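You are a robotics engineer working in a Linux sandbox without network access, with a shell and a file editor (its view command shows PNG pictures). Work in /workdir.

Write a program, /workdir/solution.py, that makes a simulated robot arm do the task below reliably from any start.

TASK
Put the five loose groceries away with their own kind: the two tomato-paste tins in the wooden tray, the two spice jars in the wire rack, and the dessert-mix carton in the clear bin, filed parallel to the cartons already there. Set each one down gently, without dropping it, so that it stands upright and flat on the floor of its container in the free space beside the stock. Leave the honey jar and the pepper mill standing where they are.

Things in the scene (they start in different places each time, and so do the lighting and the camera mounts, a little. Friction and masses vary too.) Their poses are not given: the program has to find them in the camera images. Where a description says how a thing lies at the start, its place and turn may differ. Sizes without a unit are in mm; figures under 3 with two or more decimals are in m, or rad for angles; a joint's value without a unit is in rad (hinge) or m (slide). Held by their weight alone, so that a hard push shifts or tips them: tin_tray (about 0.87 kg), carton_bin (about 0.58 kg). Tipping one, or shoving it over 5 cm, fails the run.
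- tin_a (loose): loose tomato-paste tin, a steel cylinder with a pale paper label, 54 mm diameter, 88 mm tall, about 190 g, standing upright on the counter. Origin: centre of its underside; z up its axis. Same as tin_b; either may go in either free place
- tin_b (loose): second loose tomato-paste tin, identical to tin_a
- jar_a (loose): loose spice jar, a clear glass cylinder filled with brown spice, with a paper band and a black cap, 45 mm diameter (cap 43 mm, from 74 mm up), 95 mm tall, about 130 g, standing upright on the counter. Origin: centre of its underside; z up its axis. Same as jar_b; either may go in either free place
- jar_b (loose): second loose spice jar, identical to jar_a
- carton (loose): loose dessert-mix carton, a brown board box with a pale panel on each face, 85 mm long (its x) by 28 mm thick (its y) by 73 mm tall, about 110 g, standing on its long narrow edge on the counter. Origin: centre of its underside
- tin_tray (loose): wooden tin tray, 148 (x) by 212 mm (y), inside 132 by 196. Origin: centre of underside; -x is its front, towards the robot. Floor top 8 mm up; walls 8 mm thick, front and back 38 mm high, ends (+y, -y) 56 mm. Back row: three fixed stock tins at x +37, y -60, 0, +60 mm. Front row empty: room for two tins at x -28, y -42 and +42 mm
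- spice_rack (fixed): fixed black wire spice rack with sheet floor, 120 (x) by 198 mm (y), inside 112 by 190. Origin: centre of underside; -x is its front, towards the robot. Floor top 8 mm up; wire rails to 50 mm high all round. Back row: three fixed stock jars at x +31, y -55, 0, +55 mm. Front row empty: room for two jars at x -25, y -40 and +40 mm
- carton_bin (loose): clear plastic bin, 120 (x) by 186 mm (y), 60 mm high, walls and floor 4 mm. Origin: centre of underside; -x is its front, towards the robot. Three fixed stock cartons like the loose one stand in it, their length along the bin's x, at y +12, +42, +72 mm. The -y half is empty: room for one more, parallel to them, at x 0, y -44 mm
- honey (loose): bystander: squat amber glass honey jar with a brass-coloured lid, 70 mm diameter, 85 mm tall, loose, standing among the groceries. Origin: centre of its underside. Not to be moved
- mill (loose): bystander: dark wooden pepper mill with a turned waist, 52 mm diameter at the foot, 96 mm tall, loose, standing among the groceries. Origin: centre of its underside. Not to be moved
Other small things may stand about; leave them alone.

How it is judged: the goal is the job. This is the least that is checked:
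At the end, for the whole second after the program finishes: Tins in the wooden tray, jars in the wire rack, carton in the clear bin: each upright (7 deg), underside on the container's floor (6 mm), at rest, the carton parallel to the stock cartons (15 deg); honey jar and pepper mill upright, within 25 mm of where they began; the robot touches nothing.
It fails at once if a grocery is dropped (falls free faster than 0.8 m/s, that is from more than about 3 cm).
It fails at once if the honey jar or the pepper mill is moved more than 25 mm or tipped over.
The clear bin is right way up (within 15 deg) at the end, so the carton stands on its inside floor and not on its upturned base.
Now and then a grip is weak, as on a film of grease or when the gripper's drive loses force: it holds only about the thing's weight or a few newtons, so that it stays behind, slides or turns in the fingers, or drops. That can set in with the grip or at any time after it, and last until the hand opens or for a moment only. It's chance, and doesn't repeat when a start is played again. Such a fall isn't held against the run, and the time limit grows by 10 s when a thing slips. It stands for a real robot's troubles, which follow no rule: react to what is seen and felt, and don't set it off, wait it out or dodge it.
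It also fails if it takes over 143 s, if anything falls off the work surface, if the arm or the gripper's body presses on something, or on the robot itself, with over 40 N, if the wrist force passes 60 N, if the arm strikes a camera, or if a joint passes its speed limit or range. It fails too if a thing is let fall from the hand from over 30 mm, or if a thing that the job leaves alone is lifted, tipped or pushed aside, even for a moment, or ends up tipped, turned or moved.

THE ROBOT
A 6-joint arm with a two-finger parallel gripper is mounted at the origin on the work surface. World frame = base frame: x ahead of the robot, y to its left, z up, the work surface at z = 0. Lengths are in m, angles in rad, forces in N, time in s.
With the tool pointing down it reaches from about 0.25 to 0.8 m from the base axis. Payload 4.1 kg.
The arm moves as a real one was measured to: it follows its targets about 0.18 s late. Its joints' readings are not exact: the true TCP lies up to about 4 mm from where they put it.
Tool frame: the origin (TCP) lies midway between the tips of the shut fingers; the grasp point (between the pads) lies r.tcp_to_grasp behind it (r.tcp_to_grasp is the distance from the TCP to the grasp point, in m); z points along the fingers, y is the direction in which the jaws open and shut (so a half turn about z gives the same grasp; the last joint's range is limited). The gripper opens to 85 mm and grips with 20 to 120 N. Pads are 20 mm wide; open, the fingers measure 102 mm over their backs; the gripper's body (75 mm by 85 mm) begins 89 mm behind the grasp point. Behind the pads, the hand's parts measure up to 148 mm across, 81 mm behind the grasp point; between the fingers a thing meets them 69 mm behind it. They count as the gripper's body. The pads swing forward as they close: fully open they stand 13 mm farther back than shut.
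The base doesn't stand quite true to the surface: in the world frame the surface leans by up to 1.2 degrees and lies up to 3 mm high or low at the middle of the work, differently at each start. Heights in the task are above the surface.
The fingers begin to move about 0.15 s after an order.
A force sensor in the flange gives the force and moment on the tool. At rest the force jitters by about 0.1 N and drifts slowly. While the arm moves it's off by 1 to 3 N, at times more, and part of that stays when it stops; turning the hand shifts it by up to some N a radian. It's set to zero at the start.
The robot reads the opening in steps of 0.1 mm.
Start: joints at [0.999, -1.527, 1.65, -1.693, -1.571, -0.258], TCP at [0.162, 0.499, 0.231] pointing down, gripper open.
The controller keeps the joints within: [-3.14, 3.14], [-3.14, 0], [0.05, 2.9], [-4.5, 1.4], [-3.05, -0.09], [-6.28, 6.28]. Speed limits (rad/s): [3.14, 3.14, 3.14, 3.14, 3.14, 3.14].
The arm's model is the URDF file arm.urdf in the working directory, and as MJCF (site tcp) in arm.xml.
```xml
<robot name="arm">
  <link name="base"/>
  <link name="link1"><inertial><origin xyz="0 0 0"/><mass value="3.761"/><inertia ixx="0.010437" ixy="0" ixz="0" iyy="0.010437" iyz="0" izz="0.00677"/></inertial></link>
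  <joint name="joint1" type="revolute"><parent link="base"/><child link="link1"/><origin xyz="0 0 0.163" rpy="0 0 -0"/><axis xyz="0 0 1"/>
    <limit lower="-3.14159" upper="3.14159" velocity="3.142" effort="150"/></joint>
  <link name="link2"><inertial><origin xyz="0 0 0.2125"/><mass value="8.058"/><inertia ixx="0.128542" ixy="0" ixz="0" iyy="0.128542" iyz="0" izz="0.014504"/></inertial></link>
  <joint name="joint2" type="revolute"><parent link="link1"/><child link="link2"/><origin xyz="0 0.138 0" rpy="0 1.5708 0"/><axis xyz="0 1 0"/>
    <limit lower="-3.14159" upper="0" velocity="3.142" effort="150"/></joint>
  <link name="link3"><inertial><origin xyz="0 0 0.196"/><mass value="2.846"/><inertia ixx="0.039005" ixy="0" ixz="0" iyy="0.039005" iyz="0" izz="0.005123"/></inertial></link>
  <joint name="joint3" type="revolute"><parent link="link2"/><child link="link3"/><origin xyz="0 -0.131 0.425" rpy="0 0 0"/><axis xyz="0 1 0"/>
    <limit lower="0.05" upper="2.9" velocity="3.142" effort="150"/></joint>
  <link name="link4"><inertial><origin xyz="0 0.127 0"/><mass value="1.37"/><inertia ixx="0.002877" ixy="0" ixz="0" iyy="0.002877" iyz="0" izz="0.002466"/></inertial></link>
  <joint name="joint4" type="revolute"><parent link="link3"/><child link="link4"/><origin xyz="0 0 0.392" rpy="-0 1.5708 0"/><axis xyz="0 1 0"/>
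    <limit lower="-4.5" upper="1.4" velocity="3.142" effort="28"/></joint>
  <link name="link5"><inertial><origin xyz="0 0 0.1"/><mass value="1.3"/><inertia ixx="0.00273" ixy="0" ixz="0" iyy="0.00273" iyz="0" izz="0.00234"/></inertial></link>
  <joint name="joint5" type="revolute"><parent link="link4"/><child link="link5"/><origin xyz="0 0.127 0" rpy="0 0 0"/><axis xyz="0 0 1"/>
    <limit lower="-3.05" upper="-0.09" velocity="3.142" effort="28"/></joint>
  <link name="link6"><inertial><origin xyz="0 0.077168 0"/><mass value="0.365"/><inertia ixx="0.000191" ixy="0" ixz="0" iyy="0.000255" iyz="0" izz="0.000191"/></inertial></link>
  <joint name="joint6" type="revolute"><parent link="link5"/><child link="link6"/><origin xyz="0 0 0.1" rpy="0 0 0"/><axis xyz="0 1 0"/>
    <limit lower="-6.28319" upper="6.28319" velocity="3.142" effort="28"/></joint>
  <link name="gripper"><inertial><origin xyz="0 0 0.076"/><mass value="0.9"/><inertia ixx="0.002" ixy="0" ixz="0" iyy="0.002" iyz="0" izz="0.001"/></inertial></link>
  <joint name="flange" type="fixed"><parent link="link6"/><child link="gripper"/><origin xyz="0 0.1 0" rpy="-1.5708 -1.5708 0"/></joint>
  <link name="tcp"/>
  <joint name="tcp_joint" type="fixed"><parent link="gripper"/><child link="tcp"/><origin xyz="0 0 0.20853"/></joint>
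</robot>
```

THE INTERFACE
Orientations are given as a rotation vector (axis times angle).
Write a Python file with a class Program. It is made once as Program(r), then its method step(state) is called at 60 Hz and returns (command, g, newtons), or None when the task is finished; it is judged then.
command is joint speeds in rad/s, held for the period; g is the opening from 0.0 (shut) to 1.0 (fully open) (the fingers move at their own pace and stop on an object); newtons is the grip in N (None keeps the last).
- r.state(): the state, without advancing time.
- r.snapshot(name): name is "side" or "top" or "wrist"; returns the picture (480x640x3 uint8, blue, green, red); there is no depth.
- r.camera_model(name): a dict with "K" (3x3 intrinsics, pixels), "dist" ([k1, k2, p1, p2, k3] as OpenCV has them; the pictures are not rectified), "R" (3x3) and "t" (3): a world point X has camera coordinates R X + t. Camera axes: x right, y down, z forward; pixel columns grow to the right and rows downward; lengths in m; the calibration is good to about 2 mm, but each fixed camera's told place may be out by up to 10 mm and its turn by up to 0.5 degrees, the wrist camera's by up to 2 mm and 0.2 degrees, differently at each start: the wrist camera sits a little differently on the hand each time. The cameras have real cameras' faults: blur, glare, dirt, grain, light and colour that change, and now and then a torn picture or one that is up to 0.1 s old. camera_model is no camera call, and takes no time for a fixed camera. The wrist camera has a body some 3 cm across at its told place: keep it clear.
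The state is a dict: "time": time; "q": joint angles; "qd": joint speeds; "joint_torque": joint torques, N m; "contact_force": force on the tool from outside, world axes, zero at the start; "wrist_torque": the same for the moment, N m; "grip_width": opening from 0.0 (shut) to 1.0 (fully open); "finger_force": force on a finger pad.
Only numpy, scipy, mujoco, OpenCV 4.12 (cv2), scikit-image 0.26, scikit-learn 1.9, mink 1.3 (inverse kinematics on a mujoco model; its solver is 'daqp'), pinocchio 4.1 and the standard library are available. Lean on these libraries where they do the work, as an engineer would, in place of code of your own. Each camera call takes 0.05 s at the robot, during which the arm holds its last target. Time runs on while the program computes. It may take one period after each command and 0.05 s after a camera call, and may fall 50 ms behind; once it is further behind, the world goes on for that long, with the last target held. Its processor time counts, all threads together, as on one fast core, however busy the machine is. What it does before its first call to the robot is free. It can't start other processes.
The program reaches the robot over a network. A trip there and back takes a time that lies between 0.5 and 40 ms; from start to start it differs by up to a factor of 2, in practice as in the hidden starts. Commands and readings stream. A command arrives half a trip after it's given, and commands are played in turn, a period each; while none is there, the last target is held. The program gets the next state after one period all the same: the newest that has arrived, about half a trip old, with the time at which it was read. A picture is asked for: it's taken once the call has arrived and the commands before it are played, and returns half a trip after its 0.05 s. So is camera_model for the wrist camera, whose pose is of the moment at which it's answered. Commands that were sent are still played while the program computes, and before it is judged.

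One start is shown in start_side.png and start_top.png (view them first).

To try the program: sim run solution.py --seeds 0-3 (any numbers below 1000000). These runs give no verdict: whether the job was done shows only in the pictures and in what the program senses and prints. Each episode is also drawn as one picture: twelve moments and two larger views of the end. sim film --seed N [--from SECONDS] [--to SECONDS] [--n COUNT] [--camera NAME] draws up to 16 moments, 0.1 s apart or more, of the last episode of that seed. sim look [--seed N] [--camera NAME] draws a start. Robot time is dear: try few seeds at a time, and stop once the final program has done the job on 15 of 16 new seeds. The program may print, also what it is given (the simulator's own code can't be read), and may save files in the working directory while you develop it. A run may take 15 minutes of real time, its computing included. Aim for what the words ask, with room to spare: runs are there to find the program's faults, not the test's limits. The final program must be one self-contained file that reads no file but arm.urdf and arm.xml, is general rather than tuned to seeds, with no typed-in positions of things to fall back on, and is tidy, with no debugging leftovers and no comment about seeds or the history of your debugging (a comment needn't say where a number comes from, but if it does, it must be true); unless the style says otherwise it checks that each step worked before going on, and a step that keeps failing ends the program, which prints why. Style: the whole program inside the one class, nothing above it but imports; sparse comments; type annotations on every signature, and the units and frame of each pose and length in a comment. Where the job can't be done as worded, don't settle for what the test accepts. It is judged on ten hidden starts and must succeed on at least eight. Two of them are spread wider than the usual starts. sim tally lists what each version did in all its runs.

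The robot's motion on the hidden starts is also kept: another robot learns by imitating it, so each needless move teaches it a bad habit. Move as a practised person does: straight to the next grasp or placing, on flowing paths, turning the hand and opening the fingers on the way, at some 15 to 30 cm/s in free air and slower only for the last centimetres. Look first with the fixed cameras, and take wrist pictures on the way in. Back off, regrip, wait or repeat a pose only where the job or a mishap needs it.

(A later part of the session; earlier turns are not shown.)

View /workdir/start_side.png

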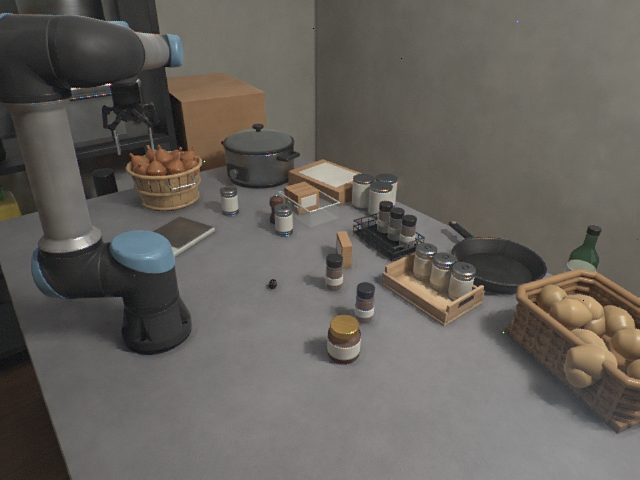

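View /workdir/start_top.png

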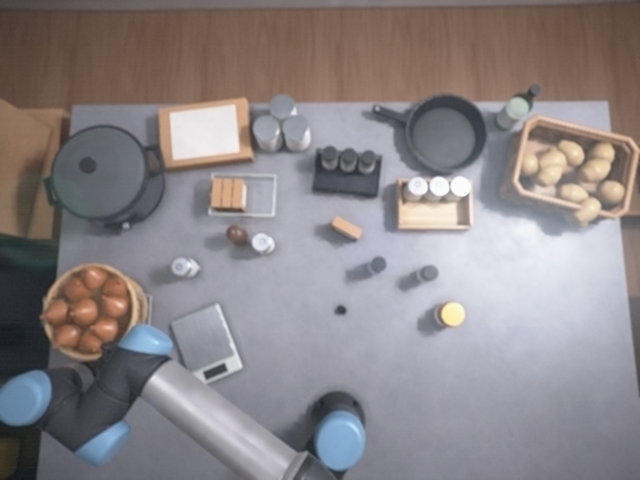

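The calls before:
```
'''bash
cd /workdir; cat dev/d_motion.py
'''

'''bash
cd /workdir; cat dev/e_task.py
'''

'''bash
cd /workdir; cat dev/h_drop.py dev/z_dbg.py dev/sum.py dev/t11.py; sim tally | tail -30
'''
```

```text

    def fixed_views(self) -> tuple[View, View]:
        """The median of three pictures is rid of tears and of much of the grain."""
        views = []
        for name in ("top", "side"):
            a, b, c = (self.r.snapshot(name) for _ in range(3))
            median = np.maximum(np.minimum(a, b), np.minimum(np.maximum(a, b), c))
            views.append(self.add_cues(self.make_view(median, self.cameras[name])))
        return views[0], views[1]

    def wrist_view(self) -> Generator[None, None, View]:
        """Takes a picture in passing; the work is spread over periods so that the arm keeps moving."""
        image = self.r.snapshot("wrist")
        states = [*self.history, self.r.state()]
        times, joints = [s["time"] for s in states], np.array([s["q"] for s in states])
        tool = self.forward([np.interp(times[-1] - self.PICTURE_AGE, times, joint) for joint in joints.T])
        half, hand = self.width() / 2, [(0, 0, 0, 0.030, 0.075, -0.200, -0.135)]  # solids, tool frame, m
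        for side in (-1, 1):
            hand += [(0, 0, side * (half + 0.005), 0.011, 0.005, -0.100, 0.0),
                     (0, 0, side * (half + 0.014), 0.018, 0.020, -0.135, -0.098)]
        view = self.add_cues(self.make_view(image, self.cameras["wrist"], tool @ self.mount), 2)
        view.blockers, view.tool = [(tool, np.array(hand))], tool
        yield
        return view

    def counter(self, point: np.ndarray) -> float:
        """Height of the counter under a point (world frame, m)."""
        return float(self.plane @ (point[0] - 0.5, point[1], 1))

    def support(self, point: np.ndarray) -> float:
        """Height of the counter, or of a container's floor, under a point (world frame, m)."""
        return self.counter(point) + sum(self.SLOTS[t.kind][0][2] for t in self.things
                                         if t.kind in self.SLOTS and self.covers(t, point))

    def refit_counter(self, key: tuple, terms: Sequence[float], value: float, doubt: float) -> None:
        """Adds the evidence terms @ plane = value (m) and keeps all things on the refitted counter."""
        self.heights[key] = np.r_[terms, value] / doubt
        rows = np.r_[list(self.heights.values()), np.diag([1 / 0.01, 1 / 0.01, 1 / 0.003, 0])]
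        before = [self.counter(t.pose[:3, 3]) for t in self.things]
        self.plane = np.linalg.lstsq(rows[:, :3], rows[:, 3], rcond=None)[0]
        for thing, height in zip(self.things, before):
            rise = self.counter(thing.pose[:3, 3]) - height
            thing.pose[2, 3] += rise
            if thing is self.held:
                self.in_hand[:3, 3] += rise * self.tool[2, :3]

    def seat(self, view: View, kind: str, pose: np.ndarray) -> np.ndarray:
        """Slides a pose along the line of sight onto its support, which tells distance better than size does."""
        points, seated = self.apply(pose, self.models[kind].edges), pose.copy()
        ray = points.mean(0) - view.pose[:3, 3]
        rise = self.counter(pose[:3, 3]) - pose[2, 3] if kind in self.SLOTS else self.support(points.mean(0)) - points[:, 2].min()
        seated[:3, 3] += ray * rise / ray[2]
        return seated

    def sight(self, view: View, thing: Thing, pose: np.ndarray,
              reach: float) -> Generator[None, None, tuple[np.ndarray, float, float]]:
        """Looks for a thing within a reach (m) of a pose; returns its pose, match score and share of outline."""
        near = [t for t in self.things if t is self.held or (t is not thing and self.covers(t, pose[:3, 3], 0.06))]
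        blockers = [(view.tool @ self.in_hand if t is self.held else t.pose, self.models[t.kind].solids) for t in near]
        view = self.View(**{**vars(view), "blockers": view.blockers + blockers})
        shifts = self.around(reach, 0.0015)
        score = self.match(view, thing.kind, pose, shifts)
        yield
        shows_yaw = self.SIZE[thing.kind][0] != self.SIZE[thing.kind][1] or abs(pose[2, 2]) < 0.9
        pose, share = self.fit(view, thing.kind, self.pose(shifts.reshape(-1, 3)[score.argmax()]) @ pose,
                               (0.005, 0.005, 0.002, 0, 0, 0.08 * shows_yaw))
        self.dbg("measure", view, thing, pose, score.max(), share) #DEV
        yield
        return pose, float(score.max()), share

    def measure(self, view: View, thing: Thing) -> Generator[None, None, bool]:
        """Corrects a thing's pose from a wrist view, and likewise those not yet seen from the wrist."""
        pose, score, share = yield from self.sight(view, thing, thing.pose, 0.024 if thing.exact else 0.033)
        expected = dist(pose[:2, 3], thing.pose[:2, 3]) < 0.008
        if score < (0.13 if expected else 0.22) or share < (0.33 if expected else 0.45):
            return False
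        if thing.kind in self.SLOTS or not thing.exact:
            self.refit_counter(("seen", id(thing)), (pose[0, 3] - 0.5, pose[1, 3], 1), pose[2, 3],
                               0.002 if thing.kind in self.SLOTS else 0.006)
        pose = self.seat(view, thing.kind, pose)
        if not thing.exact:
            shift = pose[:2, 3] - thing.pose[:2, 3]
            for other in self.things:
                if not other.exact:
                    apart = dist(other.pose[:2, 3], pose[:2, 3]) if self.survey_errors else 0
                    other.pose[:2, 3] += shift * np.exp(-(apart / 0.35) ** 2)
            self.survey_errors.append(pose[:2, 3] - thing.surveyed)
        thing.pose, thing.exact = pose, True
        return True

    def check_load(self, view: View) -> Generator[None, None, None]:
        """Sees whether the held thing has slid or turned between the pads. Poses here are in the tool frame."""
        kind = self.held.kind
        local = self.View(**{**vars(view), "pose": self.mount, "blockers": [(np.eye(4), view.blockers[0][1])]})
        shifts, pads = self.around(0.004, 0.0008), self.pose((0, 0, -self.r.tcp_to_grasp))

        def extent(pose: np.ndarray) -> int:
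            return len(self.outline(kind, self.apply(np.linalg.inv(pose), self.mount[:3, 3]))[0])

        def rate(pose: np.ndarray) -> tuple[float, np.ndarray]:
            score = self.match(local, kind, pose, shifts, 0.0) * np.sqrt(extent(pose) / usual)
            return float(score.max()), self.pose(shifts.reshape(-1, 3)[score.argmax()]) @ pose

        def refine(pose: np.ndarray) -> tuple[float, np.ndarray]:
            pose, share = self.fit(local, kind, pose, (0.002, 0.002, 0.004, 0.005, 0.05, 0.005), (8, 5, 3))
            return np.sqrt(share) * rate(pose)[0], pose

        usual = extent(self.in_hand)
        quality, pose = refine(self.in_hand)
        self.dbg("load", view, self.held, view.tool @ pose, quality, 0) #DEV
        yield
        if quality < 0.52 or self.slid:
            options = []
            for slide in (0.0, 0.008, 0.016, 0.024, 0.032):
                options += [rate(pads @ self.pose((0, 0, 0), pitch=turn) @ np.linalg.inv(pads) @ self.pose((0, 0, slide)) @ self.in_hand)
                            for turn in np.radians(range(-36, 37, 12))]
                yield
            for _, guess in sorted(options, key=lambda option: -option[0])[:3]:
                other = refine(guess)
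                if other[0] > max((1.15 if self.slid else 1.35) * quality, 0.4):
                    quality, pose = other
                yield
            self.dbg("load", view, self.held, view.tool @ pose, quality, 1) #DEV
        turned = Rotation.from_matrix(pose[:3, :3] @ self.in_hand[:3, :3].T).magnitude()
        sag = pose[2, 3] - self.in_hand[2, 3]
        if quality > 0.35 and (turned > 0.12 or sag > (0.003 if self.slid else 0.007)):
            self.in_hand, self.slid, self.sag = self.square(kind, pose, (0, 0, 1), 0.1), True, self.sag + max(sag, 0)

    # ---- Motion

    def forward(self, joints: Sequence[float]) -> np.ndarray:
        self.measured.update(np.array(joints))
        return self.measured.get_transform_frame_to_world("tcp", "site").as_matrix()

    def tool_pose(self, aim: np.ndarray) -> np.ndarray:
        return self.pose(aim[:3], aim[3], aim[4], np.pi)

    def width(self) -> float:
        return self.state["grip_width"] * self.OPENING

    def advance(self) -> np.ndarray:
        """Joint speeds for this period. The path is a sum of overlapping strokes, so its corners are round."""
        def run_up(time: float, ramp: float) -> float:
            u = min(max(time / ramp, 0), 1)
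            return ramp * (u ** 3 - u ** 4 / 2) + max(time - ramp, 0)

        self.clock += self.PERIOD
        self.strokes = [s for s in self.strokes if self.clock < sum(s[:3])]
        self.aim, rate = self.goal.copy(), np.zeros(5)
        for start, duration, ramp, change in self.strokes:
            before, now = ((run_up(t - start, ramp) - run_up(t - start - duration, ramp)) / duration
                           for t in (self.clock - self.PERIOD, self.clock))
            self.aim -= change * (1 - now)
            if ramp > self.LEAD:
                rate += change * (now - before) / self.PERIOD
        self.task.set_target(mink.SE3.from_matrix(self.tool_pose(self.aim + self.LEAD * rate)))
        speeds = mink.solve_ik(self.commanded, [self.task], self.PERIOD, "daqp", damping=1e-6, limits=self.limits)
        self.commanded.integrate_inplace(speeds, self.PERIOD)
        return speeds

    def glide(self, aim: np.ndarray, speed: float) -> None:
        """Queues a straight stroke after those under way."""
        change = aim - self.goal
        turn = self.TURN / (1 + max(abs(aim[4]), abs(self.goal[4])))  # a leaning hand swings the whole wrist
        duration = max(np.linalg.norm(change[:3]) / speed, np.linalg.norm(change[3:]) / turn, 1e-3)
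        start = max(self.clock, self.queue_end)
        self.strokes.append((start, duration, self.RAMP, change))
        self.goal, self.queue_end = aim.copy(), start + duration

    def glide_to_height(self, z: float, speed: float) -> None:
        self.glide(np.r_[self.goal[:2], z, self.goal[3:]], speed)

    def steer(self, aim: np.ndarray) -> None:
        """Bends the path under way so that it ends above or below the aim."""
        change = (aim - self.goal) * (1, 1, 0, 1, 1)
        duration = max(np.linalg.norm(change[:3]) / self.DESCENT, np.linalg.norm(change[3:]) / self.TURN, 0.05)
        self.strokes.append((self.clock, duration, 0.3, change))
        self.goal = self.goal + change

    def halt(self) -> None:
        """Stops on contact by taking back the lead that the target has over the arm."""
        self.goal = np.r_[self.tool[:3, 3], self.aim[3:]]
        duration = max(np.linalg.norm(self.goal - self.aim) / 0.4, 0.02)
        self.strokes, self.queue_end = [(self.clock, duration, 0.02, self.goal - self.aim)], self.clock

    def tare(self) -> None:
        while len(self.history) > 4:
            self.history.popleft()

    def push(self) -> np.ndarray:
        """Recent change of the force on the tool (world axes, N), which leaves out the sensor's drift."""
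        forces = np.array([s["contact_force"] for s in self.history])
        return forces[-2:].mean(0) - np.median(forces, axis=0)

    def until(self, done: Callable[[], bool], limit: float = 8.0) -> Generator[None, None, bool]:
        """Lets the arm move until done, or for a time limit, feeling for knocks and for a lost load."""
        end = self.clock + limit
        while not done():
            if self.clock >= end:
                return False
            yield
            if self.held and self.width() < self.held.girth - 0.008:
                raise self.Mishap("it slipped out of the fingers")
            if self.held and self.state["finger_force"] < 0.6 * self.GRIP:
                self.slid = True
                if self.firm and all(self.history[-n]["finger_force"] < 0.6 * self.GRIP for n in range(2, 5)):
                    self.firm = False
                    if dist(self.tool[:2, 3], self.goal[:2]) > 0.08:  # or else the goal is the nearest support
                        raise self.Mishap("the grip is weak")
            if np.linalg.norm(np.maximum(self.push(), (-np.inf, -np.inf, 0))) > 14 and not done():
                self.halt()
                raise self.Mishap("the hand met something")
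        return True

    def pause(self, time: float) -> Generator[None, None, None]:
        for _ in range(round(time / self.PERIOD)):
            yield

    def arrive(self, tolerance: float) -> Generator[None, None, None]:
        if not (yield from self.until(lambda: self.clock > self.queue_end
                                      and np.linalg.norm(self.tool[:3, 3] - self.goal[:3]) < tolerance)):
            raise self.Mishap("the arm did not reach its target")
```

```text

    # ---- Planning

    def container(self, thing: Thing) -> Thing:
        return next(t for t in self.things if t.kind == self.HOME[thing.kind])

    def others(self, thing: Thing, reach: float) -> list[Thing]:
        return [t for t in self.things if t is not thing and self.gap(self.middle(thing), t) < reach]

    def hand_room(self, aim: np.ndarray, opening: float, others: Sequence[Thing]) -> float:
        """Least distance (m) from the open hand to other things."""
        half = opening / 2
        # Half depth, half width and z of the fingers, the body and the wrist with its camera; tool frame, m.
        sections = [(0.011, half + 0.009, z) for z in (-0.005, -0.03, -0.055, -0.08)] + [(0.011, half, -0.005)]
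        sections += [(x, y * (half + 0.032), z) for x, z in ((0.02, -0.1), (0.038, -0.12), (0.038, -0.15), (0.08, -0.19))
                     for y in (0.3, 1)]
        points = [(a * x, b * y, z) for x, y, z in sections for a in (-1, 0, 1) for b in (-1, 1)]
        points = self.apply(self.tool_pose(aim), points)
        return min([self.gap(points, other) for other in others], default=1.0)

    def awkwardness(self, aim: np.ndarray, opening: float, others: Sequence[Thing]) -> float:
        """Cost of an aim, in rad of turning: lack of room, and a wrist too near the base or too far out."""
        wrist = self.apply(self.tool_pose(aim), (0, 0, -0.31))[:2]
        places = np.array([t.pose[:2, 3] for t in self.things])
        outside = max(0, *(wrist - places.max(0)), places[:, 1].min() - wrist[1])  # where tall kitchenware stands
        return (400 * max(0, 0.014 - self.hand_room(aim, opening, others)) + 60 * outside * abs(aim[4])
                + 60 * max(0, 0.34 - np.hypot(*wrist), np.hypot(*wrist) - 0.78))

    def grasp_aim(self, thing: Thing, yaw: float) -> np.ndarray:
        if thing.kind == "carton":
            yaw += self.wrap(self.heading(thing.pose) - yaw, np.pi)
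        pads = self.apply(thing.pose, (0, 0, self.SIZE[thing.kind][2] - self.DEPTH / 2))
        return np.r_[pads - (0, 0, self.DEPTH / 2), yaw, 0]

    def choose_grasp(self, thing: Thing) -> tuple[float, float]:
        """The yaw (rad) and opening (m) that keep the fingers clear with the least turning."""
        others, end, girth = self.others(thing, 0.085), self.heading(self.container(thing).pose), self.SIZE[thing.kind][1]
        yaws = {round(self.grasp_aim(thing, end + turn)[3], 4) for turn in np.radians(range(-90, 91, 15))}

        def cost(option: tuple[float, float]) -> float:
            yaw, play = option
            return (abs(yaw - self.goal[3]) + 1.5 * abs(yaw - end) - 150 * play
                    + self.awkwardness(self.grasp_aim(thing, yaw), girth + play, others))

        yaw, play = min(product(yaws, (0.026, 0.016)), key=cost)
        return yaw, girth + play + self.DEPTH * abs(thing.pose[2, 1])

    def rest_aim(self, spot: np.ndarray, yaw: float, up: Sequence[float] = (0, 0, 1)) -> np.ndarray:
        """The aim at which the held thing stands on a spot (world frame, m) with an axis of its own up."""
        across, _, along = self.in_hand[:3, :3] @ up
        aim = np.r_[0, 0, 0, yaw, np.clip(-np.arctan2(across, -along), -1.1, 1.1)]
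        points = self.apply(self.tool_pose(aim) @ self.in_hand, self.models[self.held.kind].edges)
        aim[:3] = spot - (*points.mean(0)[:2], points[:, 2].min())
        return aim

    def plan(self) -> list[Thing]:
        """Gives each grocery a place, and orders them for the shortest way round."""
        groceries = [t for t in self.things if t.kind in self.HOME]
        carton = next(t for t in groceries if t.kind == "carton")
        in_the_way = {i for i, t in enumerate(groceries)
                      if t is not carton and self.hand_room(self.grasp_aim(carton, 0), 0.054, [t]) < 0.012}
        starts = [t.pose[:2, 3].tolist() for t in groceries]
        places = [self.apply(self.container(t).pose, self.SLOTS[self.HOME[t.kind]])[:, :2].tolist() for t in groceries]
        tours = []
        for order, tin_slot, jar_slot in product(permutations(range(len(groceries))), (0, 1), (0, 1)):
            free, at, length, slots = {"tin": tin_slot, "jar": jar_slot, "carton": 0}, self.goal[:2], 0.0, []
            for n, i in enumerate(order):
                slots.append(free[groceries[i].kind])
                free[groceries[i].kind] ^= 1
                length += dist(at, starts[i]) + dist(starts[i], places[i][slots[-1]])
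                length += len(in_the_way & set(order[n:])) if groceries[i] is carton else 0
                at = places[i][slots[-1]]
            tours.append((length, order, slots))
        _, order, slots = min(tours)
        for i, slot in zip(order, slots):
            groceries[i].slot = self.SLOTS[self.HOME[groceries[i].kind]][slot]
        return [groceries[i] for i in order]

    # ---- Picking and placing

    def close_in(self, thing: Thing, target: Callable[[], np.ndarray], gate: float) -> Generator[None, None, None]:
        """Sinks to the gate (TCP height, m) while wrist pictures of a thing correct the target."""
        self.glide_to_height(gate, self.DESCENT)
        sure = any(t.exact and dist(t.pose[:2, 3], thing.pose[:2, 3]) < 0.25 for t in self.things)
        leads = [0.015, 0.008, 0.004, 0.002, 0.002]  # level distance left at each picture, m
        yield from self.until(lambda: self.tool[2, 3] > gate + 0.015)
        for lead in leads if sure else [0.065] + leads:
            yield from self.until(lambda: dist(self.tool[:2, 3], self.goal[:2]) < lead
                                  and abs(self.aim - self.goal)[3:].max() < 10 * lead)
            view = yield from self.wrist_view()
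            if self.held:
                yield from self.check_load(view)
                if abs(target()[4]) > 0.3:
                    raise self.Mishap("it has turned in the fingers")
            if (yield from self.measure(view, thing)):
                surprise = dist(target()[:2], self.goal[:2])
                self.steer(target())
                if lead in leads and surprise < 0.006:
                    return
        if not (self.held and thing.exact):  # a container that was measured before has stayed put
            raise self.Mishap(f"the wrist camera does not show the {thing.kind}")

    def approach(self, thing: Thing, target: Callable[[], np.ndarray], opening: float) -> Generator[None, None, None]:
        over = target()
        over[2] = self.counter(over) + (0.160 if any(t.exact for t in self.things) else 0.185)
        self.glide(over, self.CRUISE)
        yield from self.until(lambda: self.tool[2, 3] > 0.115)
        self.jaws = min(opening, self.OPENING)
        yield from self.close_in(thing, target, self.support(over) + 0.100)

    def grip(self, thing: Thing, aim: np.ndarray, girth: float) -> Generator[None, None, None]:
        self.glide(aim, self.DESCENT)
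        yield from self.arrive(0.010)
        while self.jaws > girth - 0.007:  # slowly at the last, since the pads swing down as they close
            self.jaws -= self.PERIOD * (0.15 if self.jaws > girth + 0.004 else 0.05)
            yield
        self.jaws = 0.0
        yield from self.pause(0.18)
        yield from self.until(lambda: self.state["finger_force"] > 0.8 * self.GRIP, 0.3)
        self.dbg("grip", None, thing) #DEV
        if abs(self.width() + 0.002 - girth) > 0.005:
            raise self.Mishap("the fingers did not close on it")
        in_hand = self.square(thing.kind, np.linalg.inv(self.tool_pose(self.aim)) @ thing.pose, (0, 1, 0))
        in_hand[1, 3] = -in_hand[1, 2] * self.SIZE[thing.kind][2] / 2  # the pads square and centre it
        self.held, self.in_hand, thing.girth = thing, in_hand, self.width()
        self.firm, self.slid, self.sag = True, False, 0.0
        self.tare()

    def pick(self, thing: Thing) -> Generator[None, None, None]:
        if self.goal[2] < 0.1:  # the fingers are still on either side of it
            yaw = self.goal[3]
        else:
            yaw, opening = self.choose_grasp(thing)
            yield from self.approach(thing, lambda: self.grasp_aim(thing, yaw), opening)
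        yield from self.grip(thing, self.grasp_aim(thing, yaw), self.SIZE[thing.kind][1])

    def carry(self, aim: np.ndarray) -> None:
        height = aim[2] - self.support(aim) + self.CLEAR
        self.glide_to_height(max(self.counter(self.goal) + height, self.goal[2]), self.LIFT)
        self.glide(np.r_[aim[:2], self.counter(aim) + height, aim[3:]], self.CRUISE)

    def touch_down(self, floor: float) -> Generator[None, None, bool]:
        """Lowers the load to about a TCP height (m) until it is borne; returns whether that was felt."""
        slow = floor + (0.014 if self.slid and self.firm else 0.008)
        self.glide_to_height(min(slow, self.goal[2]), self.DESCENT)
        self.glide_to_height(floor - self.sag - (0.014 if self.firm else 0.003), self.CREEP)
        yield from self.until(lambda: self.push()[2] > (2.5 if self.tool[2, 3] < slow + 0.003 else 7) or not self.strokes)
        felt = bool(self.strokes)
        self.halt()
        self.dbg("touch", None, self.held, self.tool[2, 3] - floor) #DEV
        if self.tool[2, 3] > floor + 0.024:
            raise self.Mishap("it came down on something")
        return felt

    def release(self) -> Generator[None, None, None]:
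        thing = self.held
        thing.pose = self.square(thing.kind, self.tool @ self.in_hand, (0, 0, 1))
        thing.pose[2, 3] += self.support(self.middle(thing)) - self.apply(thing.pose, self.models[thing.kind].edges)[:, 2].min()
        self.held, self.jaws = None, min(self.width() + 0.016, self.OPENING)
        yield from self.pause(0.15)
        if not (yield from self.until(lambda: self.width() > thing.girth + 0.006, 1.5)):
            raise self.Failure("the fingers do not open")

    def stays(self, thing: Thing) -> Generator[None, None, bool]:
        """Whether a thing just let go of is seen standing between the fingers."""
        for _ in range(2):
            if (yield from self.measure((yield from self.wrist_view()), thing)):
                return True
        return False

    def withdraw(self) -> None:
        self.glide_to_height(max(self.counter(self.goal) + 0.140, self.goal[2]), self.LIFT)

    def in_place(self, thing: Thing) -> bool:
        local = np.linalg.inv(self.container(thing).pose) @ thing.pose  # container frame, m
        parallel = thing.kind != "carton" or abs(self.wrap(self.heading(local), np.pi)) < 0.12
        return local[2, 2] > 0.995 and parallel and all(abs(local[:2, 3] - thing.slot[:2]) < (0.018, 0.011))

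    def place(self, thing: Thing) -> Generator[None, None, None]:
        container, source = self.container(thing), self.tool[:3, 3]

        def target() -> np.ndarray:
            return self.rest_aim(self.apply(container.pose, thing.slot), self.heading(container.pose))

        self.carry(target())
        yield from self.close_in(container, target, target()[2] + 0.068)
        if (yield from self.touch_down(target()[2])) and not self.slid and abs(self.tool[2, 3] - target()[2]) < 0.008:
            moved = self.tool[:3, 3] - source
            step = thing.slot[2] + self.counter(source) - self.support(source)
            self.refit_counter(("felt", id(thing)), (*moved[:2], 0), moved[2] - step, 0.0015)
        yield from self.release()
        self.withdraw()
        if not ((yield from self.stays(thing)) and self.in_place(thing)):
            raise self.Mishap("it is not seen standing in its place")

    # ---- Recovery

    def parking_aim(self, up: Sequence[float], room: float) -> np.ndarray:
        """The handiest aim at which the held thing stands on bare counter with room (m) around it."""
        thing, here = self.held, self.tool[:2, 3]
        others, spots = self.others(thing, 2.0), np.r_[self.bare, [self.middle(thing) * (1, 1, 0)]]
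        free = np.min([self.gaps(spots + (0, 0, 0.04), t) for t in others], axis=0) - self.SIZE[thing.kind][0] / 2
        free[-1] = max(free[-1], 0.03)  # it fits where it came from
        spots = sorted(spots[free >= min(room, free.max())], key=lambda spot: dist(spot[:2], here))
        leaning = abs(self.rest_aim(np.zeros(3), 0, up)[4]) > 0.3
        spots = spots[:200:10] if leaning else spots[:1]
        yaws = np.radians(range(-180, 180, 30)) if leaning else [self.goal[3]]
        aims = [self.rest_aim(np.r_[spot[:2], self.support(spot)], yaw, up) for spot in spots for yaw in yaws]
        return min(aims, key=lambda aim: 10 * dist(aim[:2], here) + 0.5 * abs(aim[3] - self.goal[3])
                   + (self.awkwardness(aim, thing.girth + 0.03, others) if leaning else 0))

    def resting_axis(self) -> np.ndarray:
        """The held thing's own axis that is most nearly up."""
        return self.square(self.held.kind, self.tool @ self.in_hand, (0, 0, 1))[2, :3]

    def park(self, up: Sequence[float], room: float = 0.03) -> Generator[None, None, None]:
        aim = self.parking_aim(up, room)
        if dist(aim[:2], self.goal[:2]) > 0.015 or dist(aim[3:], self.goal[3:]) > 0.2:
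            self.carry(aim)
            yield from self.until(lambda: self.clock >= self.queue_end)
        else:
            self.steer(aim)
        yield from self.touch_down(aim[2])
        yield from self.release()

    def turn_up(self, thing: Thing) -> Generator[None, None, None]:
        """Takes a toppled thing with the hand leaning one way and sets it down with it leaning the other."""
        flat = thing.kind == "carton" and abs(thing.pose[2, 1]) > 0.6
        girth, others = self.SIZE[thing.kind][2 if flat else 1], self.others(thing, 0.25)
        level = np.eye(3)[abs(thing.pose[2, :2]).argmin()]
        ups = (level, -level) if flat or thing.pose[2, 2] < -0.7 else (np.eye(3)[2],)  # these take two turns

        def target(up: np.ndarray, side: int, share: float) -> np.ndarray:
            way = thing.pose[:3, :3] @ up
            yaw = self.goal[3] + self.wrap(np.arctan2(side * way[1], side * way[0]) - self.goal[3])
            aim = np.r_[self.middle(thing) + 0.015 * way, yaw, side * share * np.arccos(way[2])]
            aim[:3] = self.apply(self.tool_pose(aim), (0, 0, 0.010))
            return aim

        def cost(option: tuple[np.ndarray, int, float]) -> float:
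            aim = target(*option)
            return self.awkwardness(aim, girth + 0.018, others) + 0.3 * abs(aim[3]) + 3 * abs(option[2] - 0.5)

        choice = min(product(ups, (-1, 1), (1 / 3, 1 / 2, 2 / 3)), key=cost)
        cramped = self.awkwardness(target(*choice), girth + 0.018, others) > 3.5
        if cramped:  # lifts it straight out to where there is room
            choice = min(product(ups, (-1, 1), (0,)), key=cost)
            if self.hand_room(target(*choice), girth + 0.010, [t for t in others if t.kind in ("honey", "mill")]) < 0.001:
                raise self.Failure(f"a toppled {thing.kind} lies too close to a bystander")
        thing.toppled = True
        yield from self.approach(thing, lambda: target(*choice), girth + (0.010 if cramped else 0.018))
        yield from self.grip(thing, target(*choice), girth)
        self.slid = True
        yield from self.park(self.resting_axis(), 0.09) if cramped else self.park(choice[0])
        thing.lost = True

    def shows_pull_ring(self, view: View, tin: Thing) -> bool:
        patch = self.around(0.014, 0.0007) + self.middle(tin) + (0, 0, self.SIZE["tin"][2] / 2)
        pixels = self.project(view, patch.reshape(-1, 3)).astype(np.float32).reshape(*patch.shape[:2], 2)
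        lid = cv2.remap(view.image, pixels, None, cv2.INTER_LINEAR).mean(2)
        print("ring", np.mean(cv2.morphologyEx(lid, cv2.MORPH_BLACKHAT, np.ones((9, 9))) > 0.15)) #DEV
        return bool(np.mean(cv2.morphologyEx(lid, cv2.MORPH_BLACKHAT, np.ones((9, 9))) > 0.12) > 0.025)

    def look_around(self, thing: Thing) -> Generator[None, None, bool]:
        """Seeks a thing, standing or lying, from above the place where it was last known to be."""
        last = self.middle(thing)
        self.withdraw()
        self.glide(np.r_[last[:2], 0.2, np.clip(self.goal[3], -1.6, 1.6), 0], self.LIFT)
        yield from self.until(lambda: self.tool[2, 3] > 0.115)
        self.jaws = self.OPENING
        yield from self.until(lambda: not self.strokes and self.width() > 0.08)
        view = yield from self.wrist_view()
        others, options = self.others(thing, 2.0), []
        coarse, guesses = self.add_cues(self.View(**vars(view)), 4), [thing.pose]
        for lying in (False, True):
            found = [self.Thing(kind=thing.kind, pose=pose)
                     for pose in self.search(coarse, thing.kind, self.turns(thing.kind, lying), 14, [])]
            guesses += [t.pose for t in found if self.unblocked(view, self.middle(t)[None])[0]
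                        and all(self.gap(self.middle(t), other) > 0.005 for other in others)][:3]
        for guess in guesses:
            pose, score, share = yield from self.sight(view, thing, guess, 0.015)
            leaning, leaning_share = self.fit(view, thing.kind, pose, (0.005, 0.005, 0.003, 0.2, 0.2, 0.1), (10, 8, 6, 4, 3))
            if leaning_share > share + 0.1:
                pose, share = self.square(thing.kind, leaning, (0, 0, 1), 0.15), leaning_share
            option = self.Thing(kind=thing.kind, pose=self.seat(view, thing.kind, pose), is_new=guess is not thing.pose)
            enough = 0.18 if not option.is_new else 0.42 if thing.kind == "carton" else 0.25
            if score * share > enough and all(self.gap(self.middle(option), t) > 0.008 for t in others):
                # The last known pose is likelier, and a lying thing shows more outline to match.
                options.append((score * share * (1 if option.is_new else 1.2) * (1.3 - 0.3 * abs(pose[2, 2])), option))
        if not options:
            return False
        best = max(options, key=lambda option: option[0])[1]
        print("look", [o[0] for o in options], best.is_new, best.pose[2, :3], self.middle(best) * 1e3) #DEV
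        if abs(best.pose[2, 2]) < 0.7:
            # The two ends of a lying tin or carton look alike, but a thing falls top first.
            inverted = best.is_new and thing.kind != "jar" and best.pose[:2, 2] @ (self.middle(best) - last)[:2] < 0
        else:
            inverted = thing.toppled and thing.kind == "tin" and self.shows_pull_ring(view, best) != (best.pose[2, 2] > 0)
        thing.pose = best.pose @ self.pose((0, 0, self.SIZE[thing.kind][2]), roll=np.pi) if inverted else best.pose
        thing.exact = True
        return True

    def find_again(self, thing: Thing) -> Generator[None, None, None]:
        known = self.others(thing, 2.0)
        for _ in range(3):
            if (yield from self.look_around(thing)):
                thing.lost = False
                return
            if not thing.exact:  # the fixed cameras mistook something for it
                known.append(self.Thing(kind=thing.kind, pose=thing.pose))
            self.glide(self.start, self.CRUISE)
            yield from self.arrive(0.02)
            thing.pose = self.find(*self.fixed_views(), thing.kind, 1, known, fallen=thing.exact)[0].pose
            thing.pose[:2, 3] += np.median(self.survey_errors or [(0, 0)], axis=0)
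        raise self.Failure(f"a {thing.kind} is not to be found")

    def recover(self, thing: Thing) -> Generator[None, None, None]:
        """Sets down what is still held and frees the hand."""
        self.halt()
        self.tare()
        if self.held and self.width() > thing.girth - 0.006:
            try:
                yield from self.park(self.resting_axis())
                if thing.pose[2, 2] > 0.9 and abs(self.goal[4]) < 0.05 and (yield from self.stays(thing)):
                    return
            except self.Mishap as mishap:
                print(f"{thing.kind}: {mishap}")
                self.halt()
        if self.held:
            if self.width() > thing.girth - 0.006 and self.tool[2, 3] > self.support(self.goal) + 0.10:
                return  # too high to let go of: the next attempt sets it down
            thing.pose = self.pose((*self.tool[:2, 3], self.support(self.goal)), self.goal[3])
        self.held, self.jaws, thing.lost = None, max(self.jaws, min(self.width() + 0.016, self.OPENING)), True
        yield from self.pause(0.3)

    # ---- The job

    def put_away(self, thing: Thing) -> Generator[None, None, None]:
        trouble = None
        for _ in range(10):
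            try:
                if trouble:
                    yield from self.recover(thing)
                    if self.held:
                        continue
                    trouble = None
                if thing.lost:
                    yield from self.find_again(thing)
                if self.in_place(thing):
                    self.withdraw()
                    return
                if thing.pose[2, 2] > 0.95 or (thing.kind == "carton" and thing.pose[2, 2] > 0.8 and abs(thing.pose[2, 0]) < 0.3):
                    yield from self.pick(thing)
                    yield from self.place(thing)
                    return
                yield from self.turn_up(thing)
            except self.Mishap as mishap:
                trouble = mishap
                print(f"{thing.kind}: {mishap}")
                print("   at", self.state["time"]) #DEV
        raise self.Failure(f"a {thing.kind} could not be put away: {trouble or 'it will not stand'}")

    def run(self) -> Generator[None, None, None]:
        top, side = self.fixed_views()
        clutter = cv2.blur(top.cues[self.CLUTTER], (31, 31))
        self.things = self.survey(top, side)
        spots = self.grid[::5, ::5].reshape(-1, 3)
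        column, row = self.project(top, spots).astype(int).T
        among = Delaunay([t.pose[:2, 3] for t in self.things]).find_simplex(spots[:, :2]) >= 0
        self.bare = np.reshape([s for s in spots[among & (clutter[row, column] < 0.02)] if self.support(s) == 0], (-1, 3))
        for thing in self.plan():
            yield from self.put_away(thing)
        yield from self.pause(self.queue_end + self.RAMP + 0.15 - self.clock)
```

```text
B2=Program
class Program(B2):
    n=None;cnt=0
    def step(self,st):
        out=super().step(st)
        if self.n is not None and out and (self.held or self.n<=0):
            self.n-=1
            if self.n==0: print('DROP',st['time'],self.tool[:3,3]*1e3);self.w=st['grip_width']+.05
            if -14<self.n<=0: out=(out[0],self.w,out[2])
            if self.n<-14:self.n=None
        return out
    def put_away(self,thing):
        self.cnt+=1
        if self.cnt in(1,3,4): self.n=int(60*np.random.uniform(.4,.9+dist(thing.pose[:2,3],self.container(thing).pose[:2,3])/.27))
        yield from super().put_away(thing)


import pickle, time, traceback
Base = Program
class Program(Base):
    def __init__(self, r):
        self.log=[]; self.ev=[]; self.raw=[]
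        np.set_printoptions(precision=1,suppress=True,linewidth=200)
        super().__init__(r)
    def make_view(self,image,camera,pose=None):
        v=super().make_view(image,camera,pose); v.raw=image
        if pose is None: self.raw.append((image,camera))
        return v
    def dbg(self,what,view,thing,pose=None,score=0,sup=0):
        t=self.state['time'];h='%.2f %s %s'%(t,what,thing.kind)
        if view is not None:
            ref=view.tool@self.in_hand if what=='load' else thing.pose
            d=np.linalg.inv(ref)@pose
            print(h,(pose-ref)[:3,3]*1e3,np.degrees(Rotation.from_matrix(d[:3,:3]).as_rotvec()),'z %.1f sc %.2f sup %.2f'%(pose[2,3]*1e3,score,sup))
            self.ev.append((t,what,thing.kind,view.raw,view.pose,list(view.blockers),pose.copy(),ref.copy()))
        else: print(h,'w %.1f ff %.1f'%(self.width()*1e3,self.state['finger_force']),'' if pose is None else np.array(pose)*1e3,self.push(),self.plane*1e3)
    def step(self,st):
        try: out=super().step(st)
        except Exception: print(st['time'],traceback.format_exc()[-700:]); out=None
        self.log.append((st,self.aim.copy(),self.tool[:3,3].copy(),self.jaws,self.held is not None))
        if out is None:
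            f='data/run_%d.pkl'%time.time_ns();end=[self.r.snapshot(n) for n in('top','side')]
            pickle.dump(dict(log=self.log,ev=self.ev,raw=self.raw,cams=self.cameras,end=end,things=[vars(t) for t in self.things]),open(f,'wb'));print(f)
        return out
import re,sys,pickle,cv2,numpy as np,glob,os
L=[]
for b in re.split(r'(?m)^(?=seed \d+:)',open('run.log').read())[1:]:
    s=int(re.match(r'seed (\d+)',b)[1]);ls=b.split('\n');print(ls[0],ls[1].split('): ')[-1])
    print('   touch',[round(float(m),1) for m in re.findall(r'touch \w+ w \S+ ff \S+ (\S+)',b)],'pics',b.count('measure'),'min sc/sup',min(re.findall(r'measure.* sc (\S+)',b),default=0),min(re.findall(r'measure.* sup (\S+)',b),default=0))
    for l in ls[3:]:
        if l.strip() and not re.match(r'\s+[\d.]+ (measure|load|grip|touch)|\s+data/|seed|\d+ run',l): print(l)
    if os.path.exists(f'data/r{s}.pkl'):
        e=pickle.load(open(f'data/r{s}.pkl','rb'))['end'];f=cv2.imread(max(glob.glob(f'pics/film_*_{s}.png'),key=os.path.getmtime))
        o=np.hstack([cv2.resize(e[0][130:330,130:530],None,fx=1.7,fy=1.7),cv2.resize(e[1][150:350,170:530],None,fx=1.7,fy=1.7),cv2.resize(f[675:,:600],(453,340))]);cv2.putText(o,str(s),(5,25),0,1,(0,0,255),2);L.append(o)
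cv2.imwrite('pics/w.png',np.vstack(L))
exec(open('/workdir/dev/off.py').read())
for s,ts in ((14,(15.21,19.81)),(15,(29.31,36.82,47.38)),(12,(8.78,22.72,47.71)),(13,(8.87,23.23,42.74))):
    d=pickle.load(open(f'data/r{s}.pkl','rb'))
    for t0 in ts:
        t,what,k,im,vp,bl,pose,ref=min(d['ev'],key=lambda e:abs(e[0]-t0))
        v=P.make_view(im,d['cams']['wrist'],vp);c=P.add_cues(P.View(**vars(v)),4);P.add_cues(v,2);v.blockers=bl[:1];o=''
        for ly in (0,1):
            for g in [g for g in P.search(c,k,P.turns(k,ly),14,[]) if P.unblocked(v,P.apply(g,[(0,0,.04)]))[0]][:3]:
                sh=P.around(.015,.0015);sc=P.match(v,k,g,sh);p,su=P.fit(v,k,P.pose(sh.reshape(-1,3)[sc.argmax()])@g,(.005,.005,.002,0,0,.08));o+=' %.2f/%.2f'%(sc.max()*su,P.match(v,k,p,sh).max()*su)
            o+=' |'
        print(s,t0,k,o)
d=pickle.load(open('data/r14.pkl','rb'));T=[P.Thing(**t) for t in d['things']];P.options={}
known=[t for t in T if t.kind!='tin' or not t.exact]
f=P.find(*[P.add_cues(P.make_view(*r)) for r in d['raw'][2:4]],'tin',1,known,True)[0];print(P.middle(f),f.pose[2],P.options)
versions 1-3: 34 runs
version 4, dev/full.py: 2 runs, on seeds 0-1; peak wrist force 0 N, highest fall 0 mm, largest shift of a thing to be left alone 0 mm
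version 5, dev/full.py: 2 runs, on seeds 0-1; peak wrist force 6 N, highest fall 0 mm, largest shift of a thing to be left alone 0 mm
version 6, dev/full.py: 4 runs, on seeds 0-3; peak wrist force 32 N, highest fall 80 mm, largest shift of a thing to be left alone 0 mm
version 7, dev/full.py: 4 runs, on seeds 1-4; peak wrist force 29 N, highest fall 0 mm, largest shift of a thing to be left alone 0 mm
version 8, dev/full.py: 4 runs, on seeds 3-6; peak wrist force 0 N, highest fall 0 mm, largest shift of a thing to be left alone 0 mm
version 9, dev/full.py: 5 runs, on seeds 4-8; peak wrist force 25 N, highest fall 0 mm, largest shift of a thing to be left alone 0 mm
version 10, dev/full.py: 2 runs, on seeds 12-13; peak wrist force 24 N, highest fall 0 mm, largest shift of a thing to be left alone 0 mm
version 11, dev/full.py: 2 runs, on seeds 14-15; peak wrist force 4 N, highest fall 0 mm, largest shift of a thing to be left alone 0 mm
version 12, dev/full.py: 2 runs, on seeds 14-15; peak wrist force 32 N, highest fall 0 mm, largest shift of a thing to be left alone 0 mm
version 13, dev/full.py: 2 runs, on seeds 16-17; peak wrist force 16 N, highest fall 0 mm, largest shift of a thing to be left alone 0 mm
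version 14, dev/full.py: 6 runs, on seeds 100-105; peak wrist force 22 N, highest fall 0 mm, largest shift of a thing to be left alone 0 mm
version 15, dev/full.py: 4 runs, on seeds 18-21; peak wrist force 63 N, highest fall 90 mm, largest shift of a thing to be left alone 0 mm
The program as it stands hasn't run.
```

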